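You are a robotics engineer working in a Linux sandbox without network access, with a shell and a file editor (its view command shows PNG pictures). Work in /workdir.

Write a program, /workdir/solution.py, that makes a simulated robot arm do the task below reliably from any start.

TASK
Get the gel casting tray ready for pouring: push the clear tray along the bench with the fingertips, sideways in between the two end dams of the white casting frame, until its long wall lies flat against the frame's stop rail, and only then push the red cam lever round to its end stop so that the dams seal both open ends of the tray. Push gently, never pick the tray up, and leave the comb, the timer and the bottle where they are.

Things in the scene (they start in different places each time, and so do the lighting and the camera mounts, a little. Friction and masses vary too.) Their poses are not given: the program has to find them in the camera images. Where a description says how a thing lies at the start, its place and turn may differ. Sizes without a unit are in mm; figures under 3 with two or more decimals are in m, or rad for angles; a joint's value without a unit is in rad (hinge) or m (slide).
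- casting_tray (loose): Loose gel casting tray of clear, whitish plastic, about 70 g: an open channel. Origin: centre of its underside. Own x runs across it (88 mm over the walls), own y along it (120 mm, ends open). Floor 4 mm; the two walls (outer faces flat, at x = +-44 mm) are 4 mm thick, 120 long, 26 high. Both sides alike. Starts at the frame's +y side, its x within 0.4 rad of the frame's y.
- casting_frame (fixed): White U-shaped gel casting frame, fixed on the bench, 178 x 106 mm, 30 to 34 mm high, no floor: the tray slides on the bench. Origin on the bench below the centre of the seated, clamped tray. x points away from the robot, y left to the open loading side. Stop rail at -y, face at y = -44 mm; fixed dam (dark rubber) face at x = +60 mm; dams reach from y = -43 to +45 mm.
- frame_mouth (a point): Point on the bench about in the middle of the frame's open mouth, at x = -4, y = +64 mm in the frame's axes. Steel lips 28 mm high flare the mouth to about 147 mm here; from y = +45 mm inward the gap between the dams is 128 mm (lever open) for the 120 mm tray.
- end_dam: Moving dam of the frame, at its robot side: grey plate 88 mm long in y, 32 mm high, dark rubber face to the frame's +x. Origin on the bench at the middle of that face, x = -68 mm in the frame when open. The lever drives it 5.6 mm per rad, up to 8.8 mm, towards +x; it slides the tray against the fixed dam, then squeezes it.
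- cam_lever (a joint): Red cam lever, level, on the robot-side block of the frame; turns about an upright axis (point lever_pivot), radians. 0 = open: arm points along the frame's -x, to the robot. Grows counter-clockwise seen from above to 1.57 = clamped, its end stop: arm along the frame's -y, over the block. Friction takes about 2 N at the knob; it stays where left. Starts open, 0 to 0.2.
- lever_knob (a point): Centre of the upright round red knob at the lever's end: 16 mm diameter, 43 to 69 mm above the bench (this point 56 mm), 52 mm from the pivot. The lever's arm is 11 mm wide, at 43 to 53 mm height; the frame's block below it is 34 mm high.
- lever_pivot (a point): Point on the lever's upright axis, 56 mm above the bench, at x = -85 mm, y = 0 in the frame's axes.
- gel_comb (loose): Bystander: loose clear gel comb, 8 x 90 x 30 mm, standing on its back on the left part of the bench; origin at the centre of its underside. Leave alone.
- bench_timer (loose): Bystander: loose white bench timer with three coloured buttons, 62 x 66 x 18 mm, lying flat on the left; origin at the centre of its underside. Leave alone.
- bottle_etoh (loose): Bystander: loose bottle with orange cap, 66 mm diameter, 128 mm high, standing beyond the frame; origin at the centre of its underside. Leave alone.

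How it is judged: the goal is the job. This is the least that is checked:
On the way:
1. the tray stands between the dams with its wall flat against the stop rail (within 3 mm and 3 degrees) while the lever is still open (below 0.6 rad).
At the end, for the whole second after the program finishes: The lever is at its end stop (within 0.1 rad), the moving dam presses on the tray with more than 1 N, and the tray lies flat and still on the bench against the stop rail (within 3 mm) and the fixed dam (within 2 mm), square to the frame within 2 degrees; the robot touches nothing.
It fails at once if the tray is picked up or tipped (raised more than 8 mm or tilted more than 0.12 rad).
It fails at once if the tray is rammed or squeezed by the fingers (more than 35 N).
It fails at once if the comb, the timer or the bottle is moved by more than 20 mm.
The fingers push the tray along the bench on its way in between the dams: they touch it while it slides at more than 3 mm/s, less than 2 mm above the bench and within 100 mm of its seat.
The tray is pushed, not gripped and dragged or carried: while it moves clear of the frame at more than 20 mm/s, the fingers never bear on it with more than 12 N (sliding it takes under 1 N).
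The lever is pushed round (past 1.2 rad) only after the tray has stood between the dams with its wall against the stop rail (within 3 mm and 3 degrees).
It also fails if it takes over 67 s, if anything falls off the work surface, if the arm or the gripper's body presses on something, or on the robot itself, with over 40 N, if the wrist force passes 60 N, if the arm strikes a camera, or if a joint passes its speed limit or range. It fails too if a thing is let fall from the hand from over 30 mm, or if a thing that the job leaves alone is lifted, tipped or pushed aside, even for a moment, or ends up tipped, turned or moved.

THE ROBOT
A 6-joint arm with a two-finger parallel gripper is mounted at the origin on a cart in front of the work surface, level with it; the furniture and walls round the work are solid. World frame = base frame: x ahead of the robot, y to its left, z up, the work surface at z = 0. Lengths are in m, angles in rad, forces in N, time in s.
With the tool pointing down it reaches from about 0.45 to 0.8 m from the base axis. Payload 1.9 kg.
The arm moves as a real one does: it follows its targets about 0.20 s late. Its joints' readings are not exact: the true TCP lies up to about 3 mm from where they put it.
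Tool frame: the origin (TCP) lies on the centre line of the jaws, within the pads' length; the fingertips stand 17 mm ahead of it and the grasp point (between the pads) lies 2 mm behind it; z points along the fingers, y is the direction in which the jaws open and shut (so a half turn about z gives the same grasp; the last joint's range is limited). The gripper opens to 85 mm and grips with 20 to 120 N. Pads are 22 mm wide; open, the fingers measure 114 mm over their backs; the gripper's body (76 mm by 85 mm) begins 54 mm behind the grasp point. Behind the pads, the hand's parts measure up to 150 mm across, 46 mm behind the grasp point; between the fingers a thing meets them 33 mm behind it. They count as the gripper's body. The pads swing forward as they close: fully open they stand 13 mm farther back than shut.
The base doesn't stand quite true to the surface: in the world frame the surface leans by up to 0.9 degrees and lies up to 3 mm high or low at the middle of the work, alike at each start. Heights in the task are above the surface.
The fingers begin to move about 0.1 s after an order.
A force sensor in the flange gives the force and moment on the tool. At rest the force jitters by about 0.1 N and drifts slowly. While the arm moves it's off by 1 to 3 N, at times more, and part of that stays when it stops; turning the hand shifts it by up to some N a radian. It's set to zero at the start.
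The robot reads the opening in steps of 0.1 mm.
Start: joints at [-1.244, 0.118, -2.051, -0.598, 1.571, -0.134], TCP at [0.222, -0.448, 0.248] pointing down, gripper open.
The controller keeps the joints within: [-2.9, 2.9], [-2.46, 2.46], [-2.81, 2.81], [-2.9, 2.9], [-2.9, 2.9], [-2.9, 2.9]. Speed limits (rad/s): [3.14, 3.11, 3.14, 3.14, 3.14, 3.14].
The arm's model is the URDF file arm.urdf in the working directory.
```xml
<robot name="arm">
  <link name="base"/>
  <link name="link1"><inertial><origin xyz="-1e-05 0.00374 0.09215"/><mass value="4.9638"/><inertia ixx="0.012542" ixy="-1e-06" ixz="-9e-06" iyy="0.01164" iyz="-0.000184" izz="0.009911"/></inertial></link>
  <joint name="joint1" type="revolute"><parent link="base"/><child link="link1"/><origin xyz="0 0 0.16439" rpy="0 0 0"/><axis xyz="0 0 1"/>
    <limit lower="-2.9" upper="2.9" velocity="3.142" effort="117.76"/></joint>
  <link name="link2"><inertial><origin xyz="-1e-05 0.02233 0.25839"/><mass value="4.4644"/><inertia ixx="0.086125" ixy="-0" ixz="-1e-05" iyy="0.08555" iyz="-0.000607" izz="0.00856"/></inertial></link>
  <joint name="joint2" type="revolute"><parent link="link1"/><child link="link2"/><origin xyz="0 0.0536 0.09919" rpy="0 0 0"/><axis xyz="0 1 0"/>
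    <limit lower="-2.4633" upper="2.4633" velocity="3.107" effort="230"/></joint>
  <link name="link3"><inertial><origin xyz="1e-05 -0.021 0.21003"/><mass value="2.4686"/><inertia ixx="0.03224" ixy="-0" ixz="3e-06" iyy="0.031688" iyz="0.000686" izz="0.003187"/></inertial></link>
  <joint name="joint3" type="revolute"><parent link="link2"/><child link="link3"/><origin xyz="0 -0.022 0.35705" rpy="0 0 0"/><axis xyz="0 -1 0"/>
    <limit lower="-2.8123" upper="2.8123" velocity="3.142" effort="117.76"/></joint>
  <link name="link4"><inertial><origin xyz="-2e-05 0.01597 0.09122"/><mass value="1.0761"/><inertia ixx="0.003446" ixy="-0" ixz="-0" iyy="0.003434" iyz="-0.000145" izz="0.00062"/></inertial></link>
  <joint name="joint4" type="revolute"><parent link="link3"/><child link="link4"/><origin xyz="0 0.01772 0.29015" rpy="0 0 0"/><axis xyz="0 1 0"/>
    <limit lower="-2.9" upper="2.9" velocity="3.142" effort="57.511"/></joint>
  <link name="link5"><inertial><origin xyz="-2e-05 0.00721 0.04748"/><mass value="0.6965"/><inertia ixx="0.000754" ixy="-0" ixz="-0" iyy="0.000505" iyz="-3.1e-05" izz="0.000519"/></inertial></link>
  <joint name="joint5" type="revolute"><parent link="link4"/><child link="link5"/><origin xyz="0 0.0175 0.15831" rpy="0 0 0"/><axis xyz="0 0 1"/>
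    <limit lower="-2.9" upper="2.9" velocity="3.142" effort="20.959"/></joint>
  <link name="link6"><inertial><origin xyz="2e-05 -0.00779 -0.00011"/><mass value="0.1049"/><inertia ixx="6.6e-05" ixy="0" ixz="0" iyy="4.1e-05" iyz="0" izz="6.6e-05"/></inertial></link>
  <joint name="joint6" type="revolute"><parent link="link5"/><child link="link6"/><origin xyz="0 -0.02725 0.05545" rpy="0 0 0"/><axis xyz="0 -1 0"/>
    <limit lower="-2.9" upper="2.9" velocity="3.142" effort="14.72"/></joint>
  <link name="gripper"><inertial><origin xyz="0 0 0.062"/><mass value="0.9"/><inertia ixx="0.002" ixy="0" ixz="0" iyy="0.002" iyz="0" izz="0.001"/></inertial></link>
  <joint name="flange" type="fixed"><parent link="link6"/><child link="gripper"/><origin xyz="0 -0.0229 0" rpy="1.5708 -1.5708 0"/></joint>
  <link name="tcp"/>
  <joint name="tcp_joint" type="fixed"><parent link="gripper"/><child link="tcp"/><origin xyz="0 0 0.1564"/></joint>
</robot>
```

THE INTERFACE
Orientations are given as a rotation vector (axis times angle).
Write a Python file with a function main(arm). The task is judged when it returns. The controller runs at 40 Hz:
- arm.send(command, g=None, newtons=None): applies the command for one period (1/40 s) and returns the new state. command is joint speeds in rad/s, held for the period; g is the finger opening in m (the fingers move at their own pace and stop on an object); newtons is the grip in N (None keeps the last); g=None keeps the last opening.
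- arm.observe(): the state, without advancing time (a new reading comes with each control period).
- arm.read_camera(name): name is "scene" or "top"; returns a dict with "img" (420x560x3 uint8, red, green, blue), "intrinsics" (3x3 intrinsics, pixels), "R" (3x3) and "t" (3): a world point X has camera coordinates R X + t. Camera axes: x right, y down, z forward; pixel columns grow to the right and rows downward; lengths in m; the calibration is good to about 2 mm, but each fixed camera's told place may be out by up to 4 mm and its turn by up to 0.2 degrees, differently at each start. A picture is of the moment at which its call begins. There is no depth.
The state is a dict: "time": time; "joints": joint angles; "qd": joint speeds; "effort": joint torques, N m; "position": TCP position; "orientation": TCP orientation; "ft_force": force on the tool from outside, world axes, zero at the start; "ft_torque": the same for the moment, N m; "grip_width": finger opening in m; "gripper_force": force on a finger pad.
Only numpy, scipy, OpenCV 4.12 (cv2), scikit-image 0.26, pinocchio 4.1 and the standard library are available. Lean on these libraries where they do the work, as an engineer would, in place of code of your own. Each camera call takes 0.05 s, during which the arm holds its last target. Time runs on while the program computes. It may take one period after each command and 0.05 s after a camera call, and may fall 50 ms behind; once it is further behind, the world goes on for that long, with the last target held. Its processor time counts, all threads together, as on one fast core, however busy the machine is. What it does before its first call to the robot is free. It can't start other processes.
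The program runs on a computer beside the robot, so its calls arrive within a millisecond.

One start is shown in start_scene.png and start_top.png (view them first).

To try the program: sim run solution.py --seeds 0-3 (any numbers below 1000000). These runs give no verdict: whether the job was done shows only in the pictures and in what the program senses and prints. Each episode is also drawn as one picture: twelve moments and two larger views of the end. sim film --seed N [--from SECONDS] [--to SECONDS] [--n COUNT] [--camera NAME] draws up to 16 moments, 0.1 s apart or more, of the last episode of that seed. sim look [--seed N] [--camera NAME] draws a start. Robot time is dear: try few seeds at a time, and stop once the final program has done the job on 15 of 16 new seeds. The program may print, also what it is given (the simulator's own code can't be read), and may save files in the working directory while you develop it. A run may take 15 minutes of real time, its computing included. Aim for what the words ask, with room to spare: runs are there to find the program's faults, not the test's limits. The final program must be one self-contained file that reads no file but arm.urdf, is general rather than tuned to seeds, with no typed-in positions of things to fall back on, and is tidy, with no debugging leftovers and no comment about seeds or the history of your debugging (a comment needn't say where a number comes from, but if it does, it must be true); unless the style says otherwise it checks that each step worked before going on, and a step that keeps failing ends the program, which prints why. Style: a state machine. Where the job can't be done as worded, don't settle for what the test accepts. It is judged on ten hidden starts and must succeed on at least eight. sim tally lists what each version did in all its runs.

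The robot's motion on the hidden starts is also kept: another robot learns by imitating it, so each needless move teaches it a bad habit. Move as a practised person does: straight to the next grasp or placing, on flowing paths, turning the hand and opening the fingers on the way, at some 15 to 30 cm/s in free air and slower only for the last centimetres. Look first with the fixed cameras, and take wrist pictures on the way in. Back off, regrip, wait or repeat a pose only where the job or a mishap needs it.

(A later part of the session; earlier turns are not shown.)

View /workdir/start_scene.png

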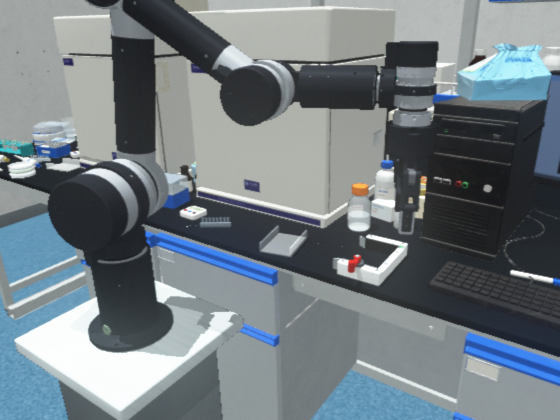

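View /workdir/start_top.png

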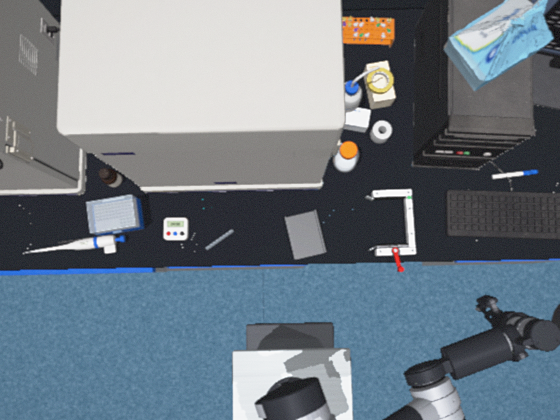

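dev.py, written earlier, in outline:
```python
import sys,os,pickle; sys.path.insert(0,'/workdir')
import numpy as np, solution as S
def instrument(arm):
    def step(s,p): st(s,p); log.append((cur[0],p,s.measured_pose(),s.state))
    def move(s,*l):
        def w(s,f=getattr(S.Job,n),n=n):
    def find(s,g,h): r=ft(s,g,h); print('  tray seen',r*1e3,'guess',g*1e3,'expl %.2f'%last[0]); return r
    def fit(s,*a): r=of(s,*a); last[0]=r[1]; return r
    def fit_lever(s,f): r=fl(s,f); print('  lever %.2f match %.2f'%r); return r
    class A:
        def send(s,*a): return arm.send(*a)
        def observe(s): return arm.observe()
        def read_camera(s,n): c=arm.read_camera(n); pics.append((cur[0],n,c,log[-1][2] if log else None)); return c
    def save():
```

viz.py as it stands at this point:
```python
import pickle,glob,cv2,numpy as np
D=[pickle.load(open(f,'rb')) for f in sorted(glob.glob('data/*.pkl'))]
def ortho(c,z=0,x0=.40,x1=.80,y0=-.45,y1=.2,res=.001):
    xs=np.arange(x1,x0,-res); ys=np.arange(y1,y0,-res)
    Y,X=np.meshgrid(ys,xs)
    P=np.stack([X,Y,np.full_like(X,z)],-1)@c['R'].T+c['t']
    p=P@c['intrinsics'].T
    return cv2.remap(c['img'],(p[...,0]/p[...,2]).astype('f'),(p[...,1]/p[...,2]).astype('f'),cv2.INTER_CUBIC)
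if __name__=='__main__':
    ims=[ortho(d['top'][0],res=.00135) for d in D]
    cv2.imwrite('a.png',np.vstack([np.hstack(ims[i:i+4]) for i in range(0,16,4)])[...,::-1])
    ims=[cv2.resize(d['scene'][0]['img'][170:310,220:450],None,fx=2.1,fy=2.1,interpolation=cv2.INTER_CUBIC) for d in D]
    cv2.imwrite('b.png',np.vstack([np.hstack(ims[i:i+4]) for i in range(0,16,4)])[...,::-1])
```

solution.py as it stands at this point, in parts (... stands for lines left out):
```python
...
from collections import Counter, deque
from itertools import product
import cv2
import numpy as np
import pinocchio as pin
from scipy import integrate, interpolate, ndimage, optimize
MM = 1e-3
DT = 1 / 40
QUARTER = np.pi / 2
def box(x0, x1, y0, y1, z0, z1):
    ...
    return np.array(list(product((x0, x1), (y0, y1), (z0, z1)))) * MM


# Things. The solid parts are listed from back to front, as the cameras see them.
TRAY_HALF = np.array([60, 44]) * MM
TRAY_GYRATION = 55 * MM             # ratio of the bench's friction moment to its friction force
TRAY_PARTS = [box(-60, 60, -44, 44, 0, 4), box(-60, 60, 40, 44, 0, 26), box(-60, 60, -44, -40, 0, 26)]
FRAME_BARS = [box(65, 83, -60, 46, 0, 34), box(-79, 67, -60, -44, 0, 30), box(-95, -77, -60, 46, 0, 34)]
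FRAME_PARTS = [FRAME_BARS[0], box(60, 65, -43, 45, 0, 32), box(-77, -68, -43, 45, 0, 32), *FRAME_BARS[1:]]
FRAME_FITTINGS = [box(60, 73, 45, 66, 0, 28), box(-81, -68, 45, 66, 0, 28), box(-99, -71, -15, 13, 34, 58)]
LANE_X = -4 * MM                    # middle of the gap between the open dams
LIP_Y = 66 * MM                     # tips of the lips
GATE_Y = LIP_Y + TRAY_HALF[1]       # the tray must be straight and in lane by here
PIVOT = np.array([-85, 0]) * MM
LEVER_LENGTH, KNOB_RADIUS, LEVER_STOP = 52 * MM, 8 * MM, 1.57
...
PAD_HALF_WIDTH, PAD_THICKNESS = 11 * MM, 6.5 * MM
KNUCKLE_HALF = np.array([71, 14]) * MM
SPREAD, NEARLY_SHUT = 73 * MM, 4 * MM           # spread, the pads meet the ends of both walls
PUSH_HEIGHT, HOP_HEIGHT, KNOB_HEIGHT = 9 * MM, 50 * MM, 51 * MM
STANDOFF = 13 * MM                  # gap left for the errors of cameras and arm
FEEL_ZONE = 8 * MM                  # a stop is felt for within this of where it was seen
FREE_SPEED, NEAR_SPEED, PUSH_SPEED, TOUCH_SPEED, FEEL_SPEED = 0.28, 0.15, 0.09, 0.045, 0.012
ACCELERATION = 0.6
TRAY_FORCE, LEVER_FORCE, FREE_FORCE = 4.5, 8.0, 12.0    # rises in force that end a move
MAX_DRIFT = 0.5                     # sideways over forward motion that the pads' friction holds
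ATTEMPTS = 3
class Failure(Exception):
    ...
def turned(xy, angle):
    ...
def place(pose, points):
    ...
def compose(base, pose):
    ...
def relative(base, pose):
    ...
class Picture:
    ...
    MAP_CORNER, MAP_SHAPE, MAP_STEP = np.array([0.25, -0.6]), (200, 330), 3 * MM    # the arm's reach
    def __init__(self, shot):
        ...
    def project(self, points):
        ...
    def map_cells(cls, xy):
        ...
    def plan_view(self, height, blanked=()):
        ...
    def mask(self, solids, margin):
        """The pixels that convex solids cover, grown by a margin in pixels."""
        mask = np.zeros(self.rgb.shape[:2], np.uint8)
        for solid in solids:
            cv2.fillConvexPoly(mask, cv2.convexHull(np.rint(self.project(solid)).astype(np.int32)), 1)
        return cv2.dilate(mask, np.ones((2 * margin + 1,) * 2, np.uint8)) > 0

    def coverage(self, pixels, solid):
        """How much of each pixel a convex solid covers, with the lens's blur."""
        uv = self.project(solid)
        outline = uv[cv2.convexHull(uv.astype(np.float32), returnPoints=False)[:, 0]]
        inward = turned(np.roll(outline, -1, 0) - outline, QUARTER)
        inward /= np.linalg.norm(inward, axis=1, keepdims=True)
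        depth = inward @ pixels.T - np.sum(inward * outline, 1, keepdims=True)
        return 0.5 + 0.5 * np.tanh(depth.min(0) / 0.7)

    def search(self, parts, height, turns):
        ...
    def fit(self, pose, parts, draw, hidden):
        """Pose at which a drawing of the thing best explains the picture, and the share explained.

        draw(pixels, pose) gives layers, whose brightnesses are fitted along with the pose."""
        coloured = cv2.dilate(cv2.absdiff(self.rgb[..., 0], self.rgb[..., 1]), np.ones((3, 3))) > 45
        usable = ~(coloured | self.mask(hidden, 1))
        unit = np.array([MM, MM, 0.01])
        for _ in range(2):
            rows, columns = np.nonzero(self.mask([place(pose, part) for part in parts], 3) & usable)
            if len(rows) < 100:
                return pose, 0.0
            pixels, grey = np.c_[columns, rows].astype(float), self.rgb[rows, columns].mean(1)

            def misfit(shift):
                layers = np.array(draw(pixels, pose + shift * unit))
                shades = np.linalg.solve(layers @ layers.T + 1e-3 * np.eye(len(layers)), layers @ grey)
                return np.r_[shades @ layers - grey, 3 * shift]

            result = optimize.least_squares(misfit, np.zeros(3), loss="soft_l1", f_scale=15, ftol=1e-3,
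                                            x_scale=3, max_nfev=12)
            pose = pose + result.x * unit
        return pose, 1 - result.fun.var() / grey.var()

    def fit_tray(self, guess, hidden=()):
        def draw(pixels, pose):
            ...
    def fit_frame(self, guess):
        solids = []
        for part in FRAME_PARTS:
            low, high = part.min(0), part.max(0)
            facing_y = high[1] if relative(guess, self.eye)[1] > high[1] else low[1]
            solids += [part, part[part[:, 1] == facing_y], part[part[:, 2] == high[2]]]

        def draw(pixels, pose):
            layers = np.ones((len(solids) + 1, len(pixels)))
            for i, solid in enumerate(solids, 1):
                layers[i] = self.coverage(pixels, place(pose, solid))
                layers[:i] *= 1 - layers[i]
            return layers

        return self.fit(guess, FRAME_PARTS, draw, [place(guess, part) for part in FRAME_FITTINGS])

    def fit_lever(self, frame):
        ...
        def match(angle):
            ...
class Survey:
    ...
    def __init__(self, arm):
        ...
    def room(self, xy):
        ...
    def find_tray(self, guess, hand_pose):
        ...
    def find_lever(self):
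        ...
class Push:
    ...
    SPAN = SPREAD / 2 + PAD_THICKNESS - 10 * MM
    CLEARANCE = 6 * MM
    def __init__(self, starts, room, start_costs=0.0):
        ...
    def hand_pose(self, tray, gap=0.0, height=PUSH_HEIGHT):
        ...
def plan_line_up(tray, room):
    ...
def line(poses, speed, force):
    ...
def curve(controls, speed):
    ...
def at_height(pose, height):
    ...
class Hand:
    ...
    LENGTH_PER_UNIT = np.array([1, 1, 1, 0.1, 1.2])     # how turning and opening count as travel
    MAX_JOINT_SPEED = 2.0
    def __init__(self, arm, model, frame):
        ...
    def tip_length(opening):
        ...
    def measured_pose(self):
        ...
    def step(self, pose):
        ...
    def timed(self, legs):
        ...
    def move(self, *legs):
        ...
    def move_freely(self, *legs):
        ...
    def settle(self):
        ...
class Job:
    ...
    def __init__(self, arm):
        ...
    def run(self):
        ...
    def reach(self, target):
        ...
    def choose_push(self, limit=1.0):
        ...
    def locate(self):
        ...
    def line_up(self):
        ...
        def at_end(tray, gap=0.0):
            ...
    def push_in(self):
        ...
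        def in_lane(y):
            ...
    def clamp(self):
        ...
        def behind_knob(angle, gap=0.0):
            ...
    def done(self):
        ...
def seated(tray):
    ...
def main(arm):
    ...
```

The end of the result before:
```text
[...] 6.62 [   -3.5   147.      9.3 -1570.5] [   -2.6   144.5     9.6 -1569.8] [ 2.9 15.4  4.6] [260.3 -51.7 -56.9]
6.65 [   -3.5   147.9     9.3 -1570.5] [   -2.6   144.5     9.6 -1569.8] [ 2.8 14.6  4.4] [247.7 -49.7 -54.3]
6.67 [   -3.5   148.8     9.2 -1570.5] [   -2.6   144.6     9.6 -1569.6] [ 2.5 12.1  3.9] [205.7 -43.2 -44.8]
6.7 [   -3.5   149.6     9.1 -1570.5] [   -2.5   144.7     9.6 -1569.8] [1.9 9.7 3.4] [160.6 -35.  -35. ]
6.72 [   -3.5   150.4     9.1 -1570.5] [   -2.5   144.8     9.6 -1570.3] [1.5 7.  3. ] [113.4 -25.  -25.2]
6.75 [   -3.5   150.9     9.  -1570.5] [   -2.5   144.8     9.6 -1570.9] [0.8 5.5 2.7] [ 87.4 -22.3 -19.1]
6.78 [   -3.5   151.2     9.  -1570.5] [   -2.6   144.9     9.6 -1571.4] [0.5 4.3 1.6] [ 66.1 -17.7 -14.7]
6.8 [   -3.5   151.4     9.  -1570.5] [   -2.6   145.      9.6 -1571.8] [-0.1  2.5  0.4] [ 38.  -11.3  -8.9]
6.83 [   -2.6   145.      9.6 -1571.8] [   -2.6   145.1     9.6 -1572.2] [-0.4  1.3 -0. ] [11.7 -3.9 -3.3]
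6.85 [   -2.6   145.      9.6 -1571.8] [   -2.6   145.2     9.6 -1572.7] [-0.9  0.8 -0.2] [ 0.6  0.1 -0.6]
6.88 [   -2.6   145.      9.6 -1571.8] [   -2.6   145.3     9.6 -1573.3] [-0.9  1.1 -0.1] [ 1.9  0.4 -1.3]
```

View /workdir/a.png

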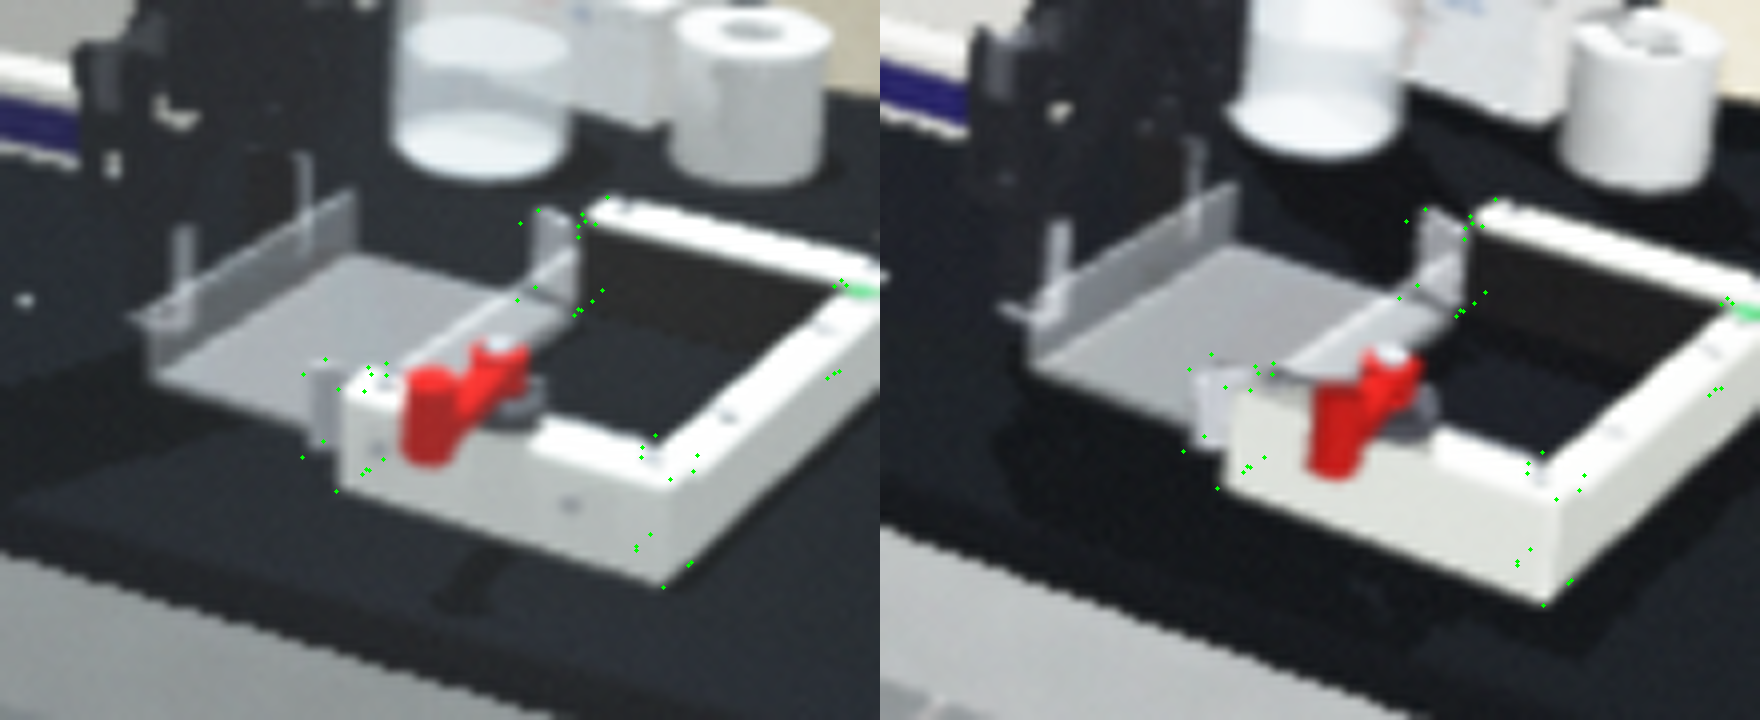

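```bash
cd /workdir; cat > e3.py <<'E'
import sys; sys.path.insert(0,'/workdir')
from dev import *
from solution import line,curve,at_height,MM
def main(arm):
    a,save=instrument(arm); j=S.Job(a); j.locate(); h=j.hand; v=j.survey
    def toplook(guess,hide):
        here=h.pose.copy(); back=here+[0,.008,0,0,0]; away=np.r_[-.2,.25,.15,here[3:]]
        h.move(line([back,at_height(back,.1),away],.25,15)); h.settle()
        P=S.Picture(a.read_camera('top')); f=v.frame_in_top
        t,e=P.fit_tray(S.compose(f,guess),[S.place(f,p) for p in hide]); t=S.relative(f,t); print('TOP',t*1e3,e); v.find_tray(t,h.pose); return t
    p=S.Push(j.tray,v.room)
    h.move(j.reach(p.hand_pose(p.path[0],S.STANDOFF)),line(p.hand_pose(p.path[0]),.045,12))
    for k0,k1 in ((1,4),(4,7),(7,10)):
        h.move(line([p.hand_pose(t) for t in p.path[k0:k1]],.09,12)); h.settle(); v.find_tray(p.path[k1-1],h.pose)
    j.tray=toplook(p.path[9],S.FRAME_FITTINGS[:2])
    n=j.push_in()
    if n.__name__=='clamp':
        j.clamp(); j.done(); toplook(np.zeros(3),[S.FRAME_PARTS[k] for k in (0,2,3,4)]+S.FRAME_FITTINGS)
    save()
E
sim run e3.py --seeds 0,11
```

```text
seed 0: ran (19.63 s, 0.31 s of it while the program computed)
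  peaks (forces smoothed over 0.04 s; joint_speed as a share of its limit): {'wrist_N': 10.37, 'joint_speed': 0.26}
  printed:
    frame [ 530.7 -306.6  -59.5] corr [-0.2  0.6] tray [-72.  322.7 463.1] cost 0.71 inset 5 shift [7.1 9.8]
      tray seen [-41.5 257.9 382. ] guess [-41.3 258.9 399.8] expl 0.92
      tray seen [-17.7 194.8 254.4] guess [-17.7 195.1 271.6] expl 0.96
      tray seen [ -5.  132.2  55.2] guess [ -5.1 131.3  78.7] expl 0.96
    TOP [ -6.7 128.8  64.1] 0.9797106152557304
      tray seen [ -4.7 131.5  62.9] guess [ -6.7 128.8  64.1] expl 0.96
      contact t=14.5 [   -3.6    56.8     9.5 -1570.6    73. ]
      tray seen [-4.   0.1 -0.8] guess [-4.  0.  0.] expl 0.99
    push_in t=14.5 peak 9.2
      contact t=15.0 [   -4.1    60.3    14.7 -1574.4    72.4]
      lever 0.12 match 0.97
    clamp t=16.3 peak 10.7
      tray seen [-0.   0.2 -1.4] guess [0. 0. 0.] expl 1.00
    done: the tray is seated and clamped
    TOP [ -4.9  -1.4 -13.2] 0.9787190760767228
      tray seen [ -4.9  -1.8 -15.8] guess [ -4.9  -1.4 -13.2] expl 1.00
    runs/-71_322.pk
seed 11: ran (13.62 s, 0.28 s of it while the program computed)
  peaks (forces smoothed over 0.04 s; joint_speed as a share of its limit): {'wrist_N': 16.85, 'joint_speed': 0.32}
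  printed:
    frame [ 519.6 -307.1  -54.2] corr [-0.2  0.4] tray [ -68.1  286.5 -226. ] cost 0.89 inset 0 shift [4.5 3.7]
      tray seen [-57.5 232.5 -96.9] guess [-54.  233.6 -82.6] expl 0.95
      tray seen [-37.5 180.  -18.8] guess [-34.  180.6  -4. ] expl 0.94
      tray seen [-15.1 127.2  -4.7] guess [-11.5 127.7   9.8] expl 0.97
    TOP [-15.6 124.6  -3.4] 0.9812579922466472
      tray seen [-14.9 126.6   1.8] guess [-15.6 124.6  -3.4] expl 0.97
      contact t=12.0 [   -3.5   144.5     9.5 -1570.9    73. ]
      tray seen [ -4.7  86.9 -26.5] guess [-3.5 89.5 -0.1] expl 0.98
    push_in t=12.3 peak 18.5
    runs/-68_286.pk
seed 0 drawn, picture: /workdir/pics/film_22_0.png
seed 11 drawn, picture: /workdir/pics/film_22_11.png
2 run
```

```bash
cd /workdir; cat > v10.py <<'E'
from viz import D
import solution as S, numpy as np, cv2, pickle
from solution import box,place,relative,MM
from scipy.optimize import least_squares
np.set_printoptions(precision=2,suppress=True,linewidth=200)
class A:
    def __init__(s,d): s.d=d
    def read_camera(s,n): return s.d[n][0]
V=[S.Survey(A(d)) for d in D]
def parts(d):
    x1,xf,hf,hr,y0,y1,xn,hn,xd,y0b=d[:10]
    return [box(xf,x1,y0b,y1,0,hf),box(60,xf,-43,45,0,min(hf,32)-.5),box(xn,xd,-43,45,0,32),box(xn-2,xf+2,y0,-44,0,hr),box(-95,xn,y0b,y1,0,hn)]
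def setup(P,pose,pr):
    col=cv2.dilate(cv2.absdiff(P.rgb[...,0],P.rgb[...,1]),np.ones((3,3)))>45
    m=P.mask([place(pose,p) for p in pr],3)&~col&~P.mask([place(pose,p) for p in S.FRAME_FITTINGS],1)
    r,c=np.nonzero(m); return P,np.c_[c,r].astype(float),P.rgb[r,c].mean(1)
def res(v,pose,pr,grow):
    P,px,g=v; sol=[]
    for part in pr:
        lo,hi=part.min(0),part.max(0); fy=hi[1] if relative(pose,P.eye)[1]>hi[1] else lo[1]
        sol+=[part,part[part[:,1]==fy],part[part[:,2]==hi[2]]]
    L=np.ones((len(sol)+1,len(px)))
    for i,s in enumerate(sol,1):
        L[i]=P.coverage(px,place(pose,s)); L[:i]*=1-L[i]
    return np.linalg.solve(L@L.T+1e-3*np.eye(len(L)),L@g)@L-g
d=np.array([83,65,34,30,-60,46,-77,34,-68,-60.])
for n,key in (('scene','frame_in_scene'),('top','frame_in_top')):
    idx=[1,2,3,4,6,8,10,12,13,14]
    VV=[setup(S.Picture(D[i][n][0]),getattr(V[i],key),parts(d)) for i in idx]
    def f(x): 
        pr=parts(x[:10]); return np.concatenate([res(v,getattr(V[i],key)+x[10+3*j:13+3*j]*[1e-3,1e-3,1e-2],pr,0) for j,(i,v) in enumerate(zip(idx,VV))]+[(x[:10]-d)*3])
    nn=[len(v[2]) for v in VV]; J=np.zeros((sum(nn)+10,10+3*len(idx)),bool); J[:,:10]=1; o=0
    for j,m in enumerate(nn): J[o:o+m,10+3*j:13+3*j]=1;o+=m
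    x0=np.r_[d,np.zeros(3*len(idx))]; r=least_squares(f,x0,jac_sparsity=J,loss='soft_l1',f_scale=15,max_nfev=30)
    print(n,'x1,xf,hf,hr,y0,y1,xn,hn,xd,y0b',r.x[:10],r.x[10:].reshape(-1,3).mean(0),f(x0).std(),r.fun.std())
    ims=[]
    for fun in (f(x0),r.fun):
      o=0
      for v in VV[:2]:
        im=np.zeros((420,560)); im[v[1][:,1].astype(int),v[1][:,0].astype(int)]=128+2*fun[o:o+len(v[2])];o+=len(v[2])
        u0,v0=v[1].mean(0).astype(int); ims.append(cv2.resize(im[v0-40:v0+40,u0-40:u0+40],None,fx=6,fy=6,interpolation=0))
    cv2.imwrite(n+'.png',np.hstack(ims).clip(0,255).astype('u1'))
cv2.imwrite('a.png',np.vstack([cv2.imread('scene.png'),cv2.imread('top.png')]))
E
OMP_NUM_THREADS=1 python3 v10.py
```

View /workdir/a.png

```text
scene x1,xf,hf,hr,y0,y1,xn,hn,xd,y0b [ 88.93  63.4   31.35  24.27 -60.8   45.22 -71.27  29.09 -71.27 -60.23] [0.72 2.69 0.46] 15.764874063869764 9.963009517430045
top x1,xf,hf,hr,y0,y1,xn,hn,xd,y0b [ 83.25  62.96  32.    22.35 -61.91  45.36 -77.44  29.95 -69.69 -60.07] [ 1.08 -0.53 -0.09] 12.775127077091465 10.03163924359175
```

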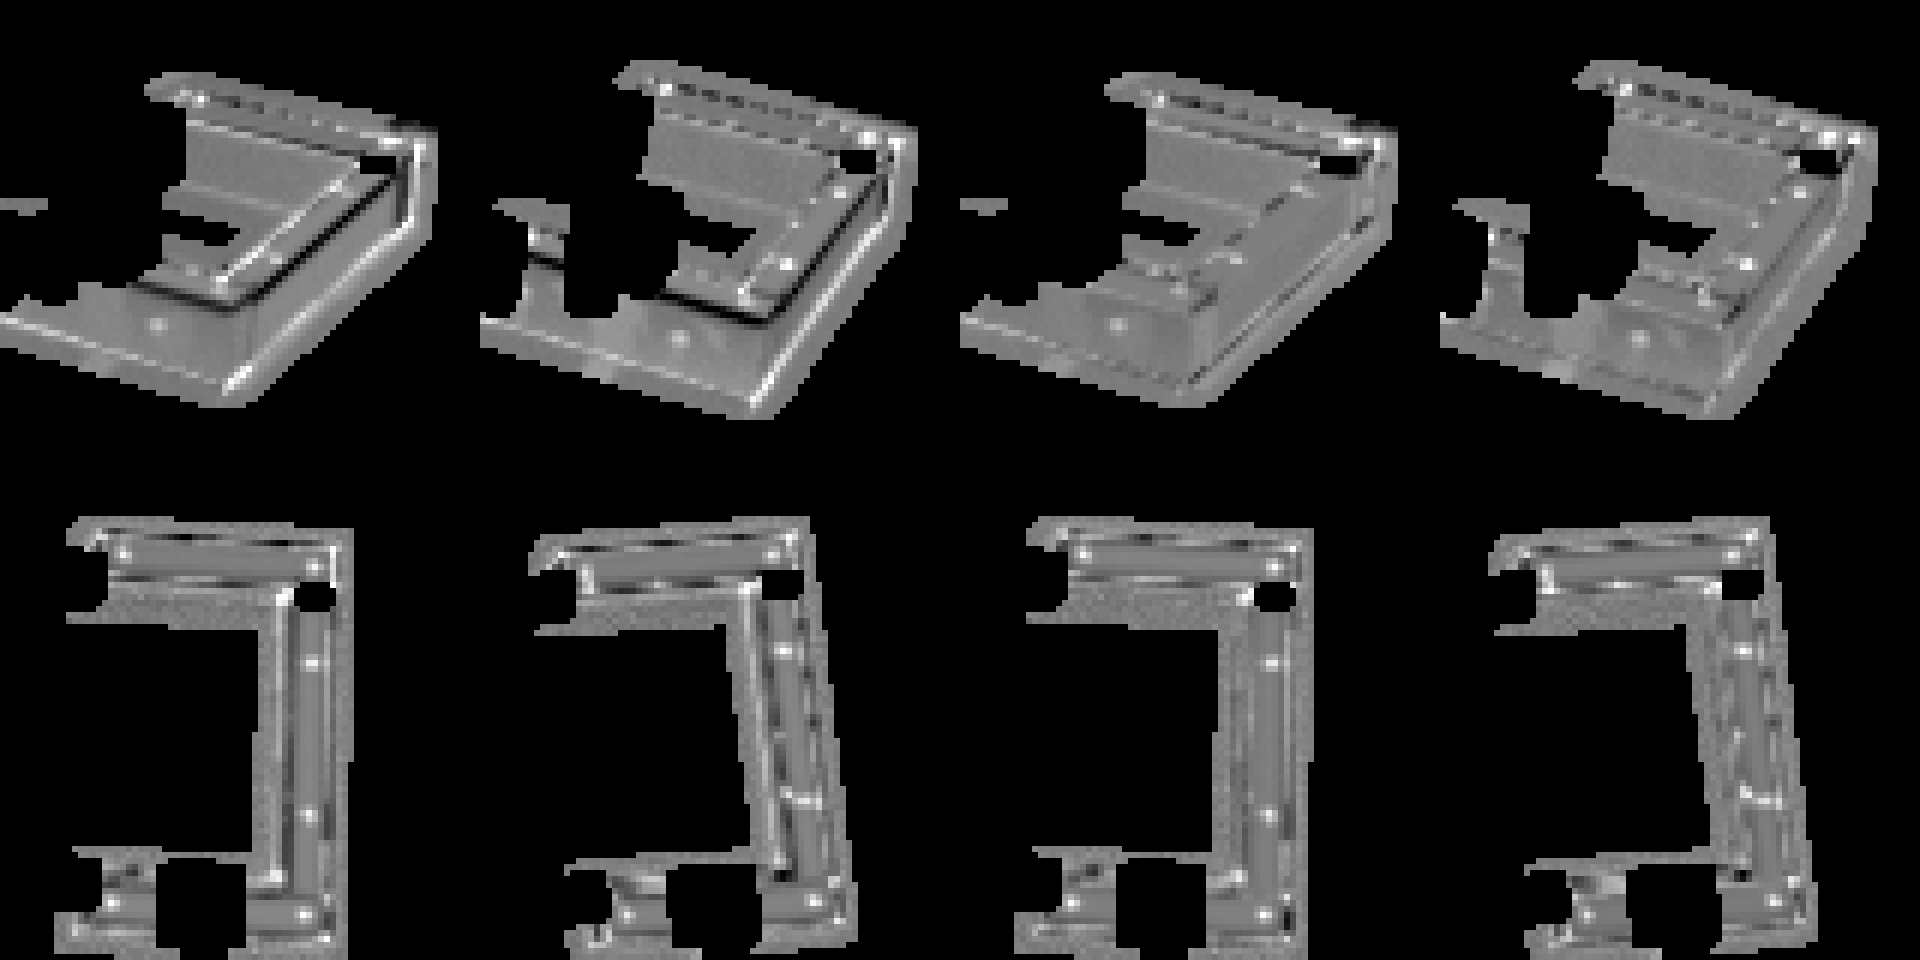

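```bash
cd /workdir; cat > v11.py <<'E'
exec(open('v10.py').read().split("def parts")[0])
exec('def setup'+open('v10.py').read().split("def setup")[1].split('def res')[0])
def cov(P,px,solid,grow,blur):
    uv=P.project(solid); o=uv[cv2.convexHull(uv.astype('f'),returnPoints=False)[:,0]]
    n=S.turned(np.roll(o,-1,0)-o,np.pi/2); n/=np.linalg.norm(n,axis=1,keepdims=True)
    return .5+.5*np.tanh(((n@px.T-(n*o).sum(1,keepdims=True)).min(0)+grow)/blur)
names='x1,xf,hf,hr,y0,y1,xn,hn,x0,y0b,z0,grow,blur,growside'
d=np.array([83,65,32,28,-60,46,-77,34,-95,-60.,0,.3,.7,0])
def parts(d):
    x1,xf,hf,hr,y0,y1,xn,hn,x0,y0b,z0=d[:11]
    return [box(xf,x1,y0b,y1,z0,hf),box(60,xf,-43,45,0,hf-2),box(xn,-68,-43,45,0,hn-2),box(xn-2,xf+2,y0,-44,z0,hr),box(x0,xn,y0b,y1,z0,hn)]
def res(v,pose,pr,d):
    P,px,g=v; sol=[]
    for k,part in enumerate(pr):
        lo,hi=part.min(0),part.max(0); fy=hi[1] if relative(pose,P.eye)[1]>hi[1] else lo[1]
        sol+=[(part,d[13]),(part[part[:,1]==fy],d[13]),(part[part[:,2]==hi[2]],d[11]*(k not in(1,2)))]
    L=np.ones((len(sol)+1,len(px)))
    for i,(s,gr) in enumerate(sol,1):
        L[i]=cov(P,px,place(pose,s),gr,d[12]); L[:i]*=1-L[i]
    return np.linalg.solve(L@L.T+1e-3*np.eye(len(L)),L@g)@L-g
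idx=[1,2,3,4,6,8,10,12,13,14]; N=len(d)
VV=[(setup(S.Picture(D[i][n][0]),p,parts(d)),p) for i in idx for n,p in (('top',V[i].frame_in_top),('scene',V[i].frame_in_scene))]
U=np.array([1e-3,1e-3,1e-2])
def f(x):
    pr=parts(x); return np.concatenate([res(v,p+x[N+3*j:N+3+3*j]*U,pr,x) for j,(v,p) in enumerate(VV)]+[(x[:N]-d)*2])
nn=[len(v[2]) for v,_ in VV]; J=np.zeros((sum(nn)+N,N+3*len(VV)),bool); J[:,:N]=1; o=0
for j,m in enumerate(nn): J[o:o+m,N+3*j:N+3+3*j]=1;o+=m
x0=np.r_[d,np.zeros(3*len(VV))]; r=least_squares(f,x0,jac_sparsity=J,loss='soft_l1',f_scale=15,max_nfev=30,x_scale='jac')
print(dict(zip(names.split(','),r.x[:N].round(2).tolist())),r.x[N:].reshape(-1,6).mean(0),f(x0).std(),r.fun.std())
# cap position
for z in (.054,.058,.062):
  out=[]
  for j,(v,p) in enumerate(VV):
    P=v[0]; pose=p+r.x[N+3*j:N+3+3*j]*U; g=np.arange(-7,7.1,.5)*1e-3; X,Y=np.meshgrid(g-.085,g)
    uv=P.project(place(pose,np.dstack([X,Y,X*0+z]))).astype('f'); w=cv2.remap(P.rgb[...,1],uv,None,cv2.INTER_CUBIC); w=(w-w.max()*.7).clip(0)*(np.hypot(X+.085,Y)<.0065)
    out.append([(w*X).sum()/w.sum(),(w*Y).sum()/w.sum()])
  print(z,np.reshape(out,(-1,4)).mean(0)*1e3)
E
OMP_NUM_THREADS=1 python3 v11.py
```

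```text
{'x1': 81.6, 'xf': 62.93, 'hf': 36.05, 'hr': 29.63, 'y0': -58.81, 'y1': 44.87, 'xn': -78.18, 'hn': 33.88, 'x0': -94.87, 'y0b': -58.2, 'z0': 3.19, 'grow': 0.52, 'blur': 0.75, 'growside': -0.05} [ 0.74 -0.37 -0.05 -4.95 -1.8   0.09] 15.136944167806721 9.431076677427592
0.054 [-85.05  -0.43 -79.84   1.74]
0.058 [-85.41   0.42 -83.77  -0.12]
0.062 [-85.76   1.26 -89.3   -2.28]
```

```bash
cd /workdir; python3 - <<'E'
s=open('solution.py').read()
s=s.replace("FRAME_BARS = [box(65, 83, -60, 46, 0, 34), box(-79, 67, -60, -44, 0, 30), box(-95, -77, -60, 46, 0, 34)]\nFRAME_PARTS = [FRAME_BARS[0], box(60, 65, -43, 45, 0, 32), box(-77, -68, -43, 45, 0, 32), *FRAME_BARS[1:]]",
"FRAME_BARS = [box(63, 82, -59, 45, 0, 33), box(-80, 65, -59, -44, 0, 27), box(-95, -78, -59, 45, 0, 31)]\nFRAME_PARTS = [FRAME_BARS[0], box(60, 63, -43, 45, 0, 31), box(-78, -68, -43, 45, 0, 29), *FRAME_BARS[1:]]")
s=s.replace('''    def coverage(self, pixels, solid):
        """How much of each pixel a convex solid covers, with the lens's blur."""''','''    def coverage(self, pixels, solid, glare=0.0):
        """How much of each pixel a convex solid covers, blurred, and grown by its glare in pixels."""''').replace("np.tanh(depth.min(0) / 0.7)","np.tanh((depth.min(0) + glare) / 0.75)")
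s=s.replace("solids += [part, part[part[:, 1] == facing_y], part[part[:, 2] == high[2]]]","""glare = 0.5 if any(part is bar for bar in FRAME_BARS) else 0.0      # the white tops overexpose
            solids += [(part, 0.0), (part[part[:, 1] == facing_y], 0.0), (part[part[:, 2] == high[2]], glare)]""")
s=s.replace("for i, solid in enumerate(solids, 1):","for i, (solid, glare) in enumerate(solids, 1):").replace("layers[i] = self.coverage(pixels, place(pose, solid))","layers[i] = self.coverage(pixels, place(pose, solid), glare)")
s=s.replace('''optimize.least_squares(misfit, np.zeros(3), loss="soft_l1", f_scale=15, ftol=1e-3,
                                            x_scale=3, max_nfev=12)''','''optimize.least_squares(misfit, np.zeros(3), method="lm", ftol=1e-3, max_nfev=40)''')
open('solution.py','w').write(s)
E
cat > t2.py <<'E'
exec(open('v10.py').read().split("def parts")[0])
import time
y=np.array([v.tray_start[1] for v in V]); sh=np.array([v.tray_shift[:2] for v in V])*1e3
print('shift slope/m, intercept\n',np.polyfit(y,sh,1),'resid',(sh-np.c_[y,y*0+1]@np.polyfit(y,sh,1)).std(0))
dd=np.array([v.frame_in_scene-v.frame_in_top for v in V])*1e3; print('frame sc-top',dd.mean(0),dd.std(0))
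dy=[]
for v,d in zip(V,D):
    P=S.Picture(d['scene'][0]); t=S.compose(v.frame_in_top,v.tray_start); dy.append([P.fit_frame(v.frame_in_scene)[0][2]-v.frame_in_top[2],P.fit_tray(t+[.005,.005,0])[0][2]-t[2]])
print('yaw sc-top',np.mean(dy,0)*1e3,np.std(dy,0)*1e3)
for n in ('runs/-71_322.pk','runs/-68_286.pk'):
    E=pickle.load(open(n,'rb')); pics=E['pics']
    class A:
        def read_camera(s,n): return next(p[2] for p in pics if p[1]==n)
    a=A(); v=S.Survey(a); print(n,v.tray_start*1e3)
    for tag,n,c,h in pics[2:]:
        seat=h[1]<.08 or tag=='done'
        if n=='top':
            f=v.frame_in_top; P=S.Picture(c); hide=[S.FRAME_PARTS[k] for k in (0,2,3,4)]+S.FRAME_FITTINGS
            g=np.array([-.004,0,0]) if seat else g
            print('  TOP',S.relative(f,P.fit_tray(S.compose(f,g),[place(f,p) for p in hide])[0])*1e3); continue
        if seat: g=np.array([-.004,0,0])
        elif h[2]<.02: g=S.compose(np.r_[h[:2],h[3]+np.pi/2],np.array([(.073-h[4])/2,-.055,0]))
        a.read_camera=lambda n:c; t=time.process_time()
        print(tag,g*1e3,*[v.find_tray(g+e,h)*1e3 for e in ([0,0,0],[.004,.005,.04],[-.005,-.004,-.04])],'%.3f'%((time.process_time()-t)/3))
E
OMP_NUM_THREADS=1 python3 t2.py
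```

```text
shift slope/m, intercept
 [[20.78 11.86]
 [ 0.55  3.15]] resid [0.98 1.46]
frame sc-top [1.94 1.09 0.  ] [4.19 3.34 0.  ]
yaw sc-top [2.76 3.66] [3.45 3.72]
runs/-71_322.pk [-73.41 323.34 463.14]
locate [-41.27 259.77 400.81] [-42.76 258.39 384.47] [-42.87 258.26 384.43] [-42.65 258.47 384.16] 0.012
locate [-17.65 196.   274.44] [-18.83 195.14 255.67] [-18.95 195.   255.6 ] [-18.73 195.22 255.31] 0.013
locate [ -4.89 132.04  82.02] [ -6.04 132.3   60.34] [ -6.16 132.19  60.31] [ -5.94 132.4   60.3 ] 0.014
  TOP [ -8.06 129.48  63.78]
locate [ -4.89 132.04  82.02] [ -5.82 131.66  63.66] [ -5.94 131.53  63.73] [ -5.73 131.75  63.52] 0.012
Traceback (most recent call last):
  File "/workdir/t2.py", line 24, in <module>
    print(tag,g*1e3,*[v.find_tray(g+e,h)*1e3 for e in ([0,0,0],[.004,.005,.04],[-.005,-.004,-.04])],'%.3f'%((time.process_time()-t)/3))
                      ~~~~~~~~~~~^^^^^^^
  File "/workdir/solution.py", line 265, in find_tray
    raise Failure("the tray is not to be seen where it was pushed")
solution.Failure: the tray is not to be seen where it was pushed
```

```bash
cd /workdir; cat > t3.py <<'E'
exec(open('v10.py').read().split("class A")[0])
E=pickle.load(open('runs/-71_322.pk','rb')); pics=E['pics']
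class A:
    def read_camera(s,n): return next(p[2] for p in pics if p[1]==n)
a=A(); v=S.Survey(a); rows=[]
of=S.Picture.fit
def fit(P,pose,parts,draw,hidden):
    r=of(P,pose,parts,draw,hidden); print(S.relative(v.frame_in_scene,r[0])*1e3,r[1])
    m=P.mask([place(pose,p) for p in parts],3)&~P.mask(hidden,1)
    u0,v0=P.project(place(pose,[[0,0,.01]]))[0].astype(int); im=P.rgb.copy(); im2=im.copy(); im2[~m]=im2[~m]*.3+[0,0,90]
    big=[cv2.resize(x[v0-30:v0+30,u0-40:u0+40],None,fx=8,fy=8,interpolation=0) for x in (im,im2)]
    for b in parts:
        for p in (P.project(place(r[0],b))-[u0-40,v0-30]+.5)*8: cv2.circle(big[0],tuple(p.astype(int)),2,(255,255,0),-1)
    rows.append(np.vstack(big)); return r
S.Picture.fit=fit
for k,(tag,n,c,h) in enumerate(pics): 
    print(k,tag,n,h)
for k,g in ((4,[-.005,.13,.06]),(7,[-.004,0,0]),(9,[-.004,0,0])):
    a.read_camera=lambda n:pics[k][2]
    try: v.find_tray(np.array(g),pics[k][3])
    except S.Failure: pass
cv2.imwrite('a.png',np.hstack(rows).clip(0,255).astype('u1')[...,::-1])
E
python3 t3.py
```

View /workdir/a.png

```text
0 locate top None
1 locate scene None
2 locate scene [-0.07  0.31  0.01 -1.17  0.06]
3 locate scene [-0.04  0.25  0.01 -1.3   0.06]
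4 locate scene [-0.01  0.19  0.01 -1.49  0.06]
5 locate top [-0.2   0.25  0.15 -1.49  0.06]
6 locate scene [-0.2   0.25  0.15 -1.49  0.06]
7 push_in scene [-0.    0.06  0.01 -1.57  0.07]
8 clamp scene [-0.    0.07  0.12 -1.57  0.07]
9 done scene [-0.    0.07  0.12 -1.57  0.07]
10 done top [-0.2   0.25  0.15 -1.57  0.07]
11 done scene [-0.2   0.25  0.15 -1.57  0.07]
[ -2.99 135.95  60.31] 0.9647446166989521
[-4.03 -0.04 -1.02] 0.9868224072391374
[-4.01 -0.01 -0.39] 0.9990167544964699
```

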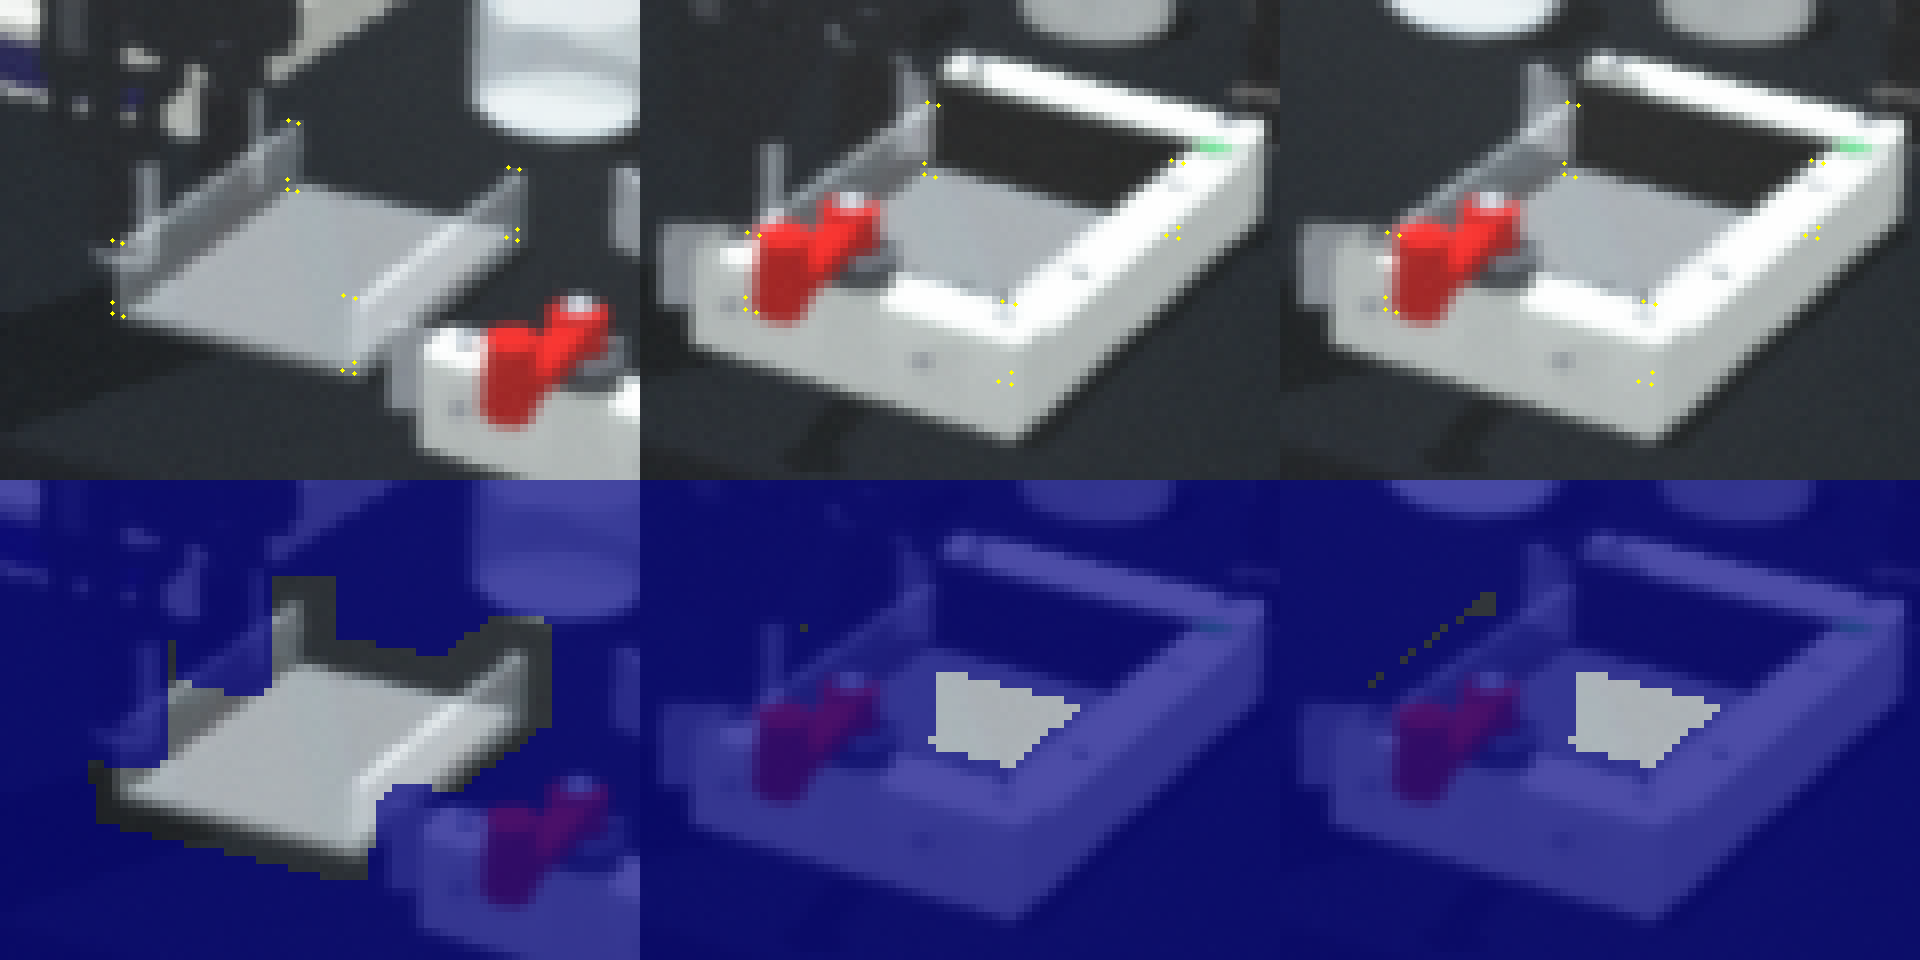

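```bash
cd /workdir; python3 - <<'E'
import pickle,cv2,numpy as np
E=pickle.load(open('e1.pk','rb')); F=pickle.load(open('e2.pk','rb'))
ims=[cv2.resize(p[3]['img'][170:300,270:430],None,fx=4,fy=4,interpolation=cv2.INTER_CUBIC) for p in [E['pics'][k] for k in (3,4,6,8)]+[F['pics'][k] for k in (1,6)]]
cv2.imwrite('a.png',np.vstack([np.hstack(ims[:3]),np.hstack(ims[3:])])[...,::-1])
E
```

View /workdir/a.png

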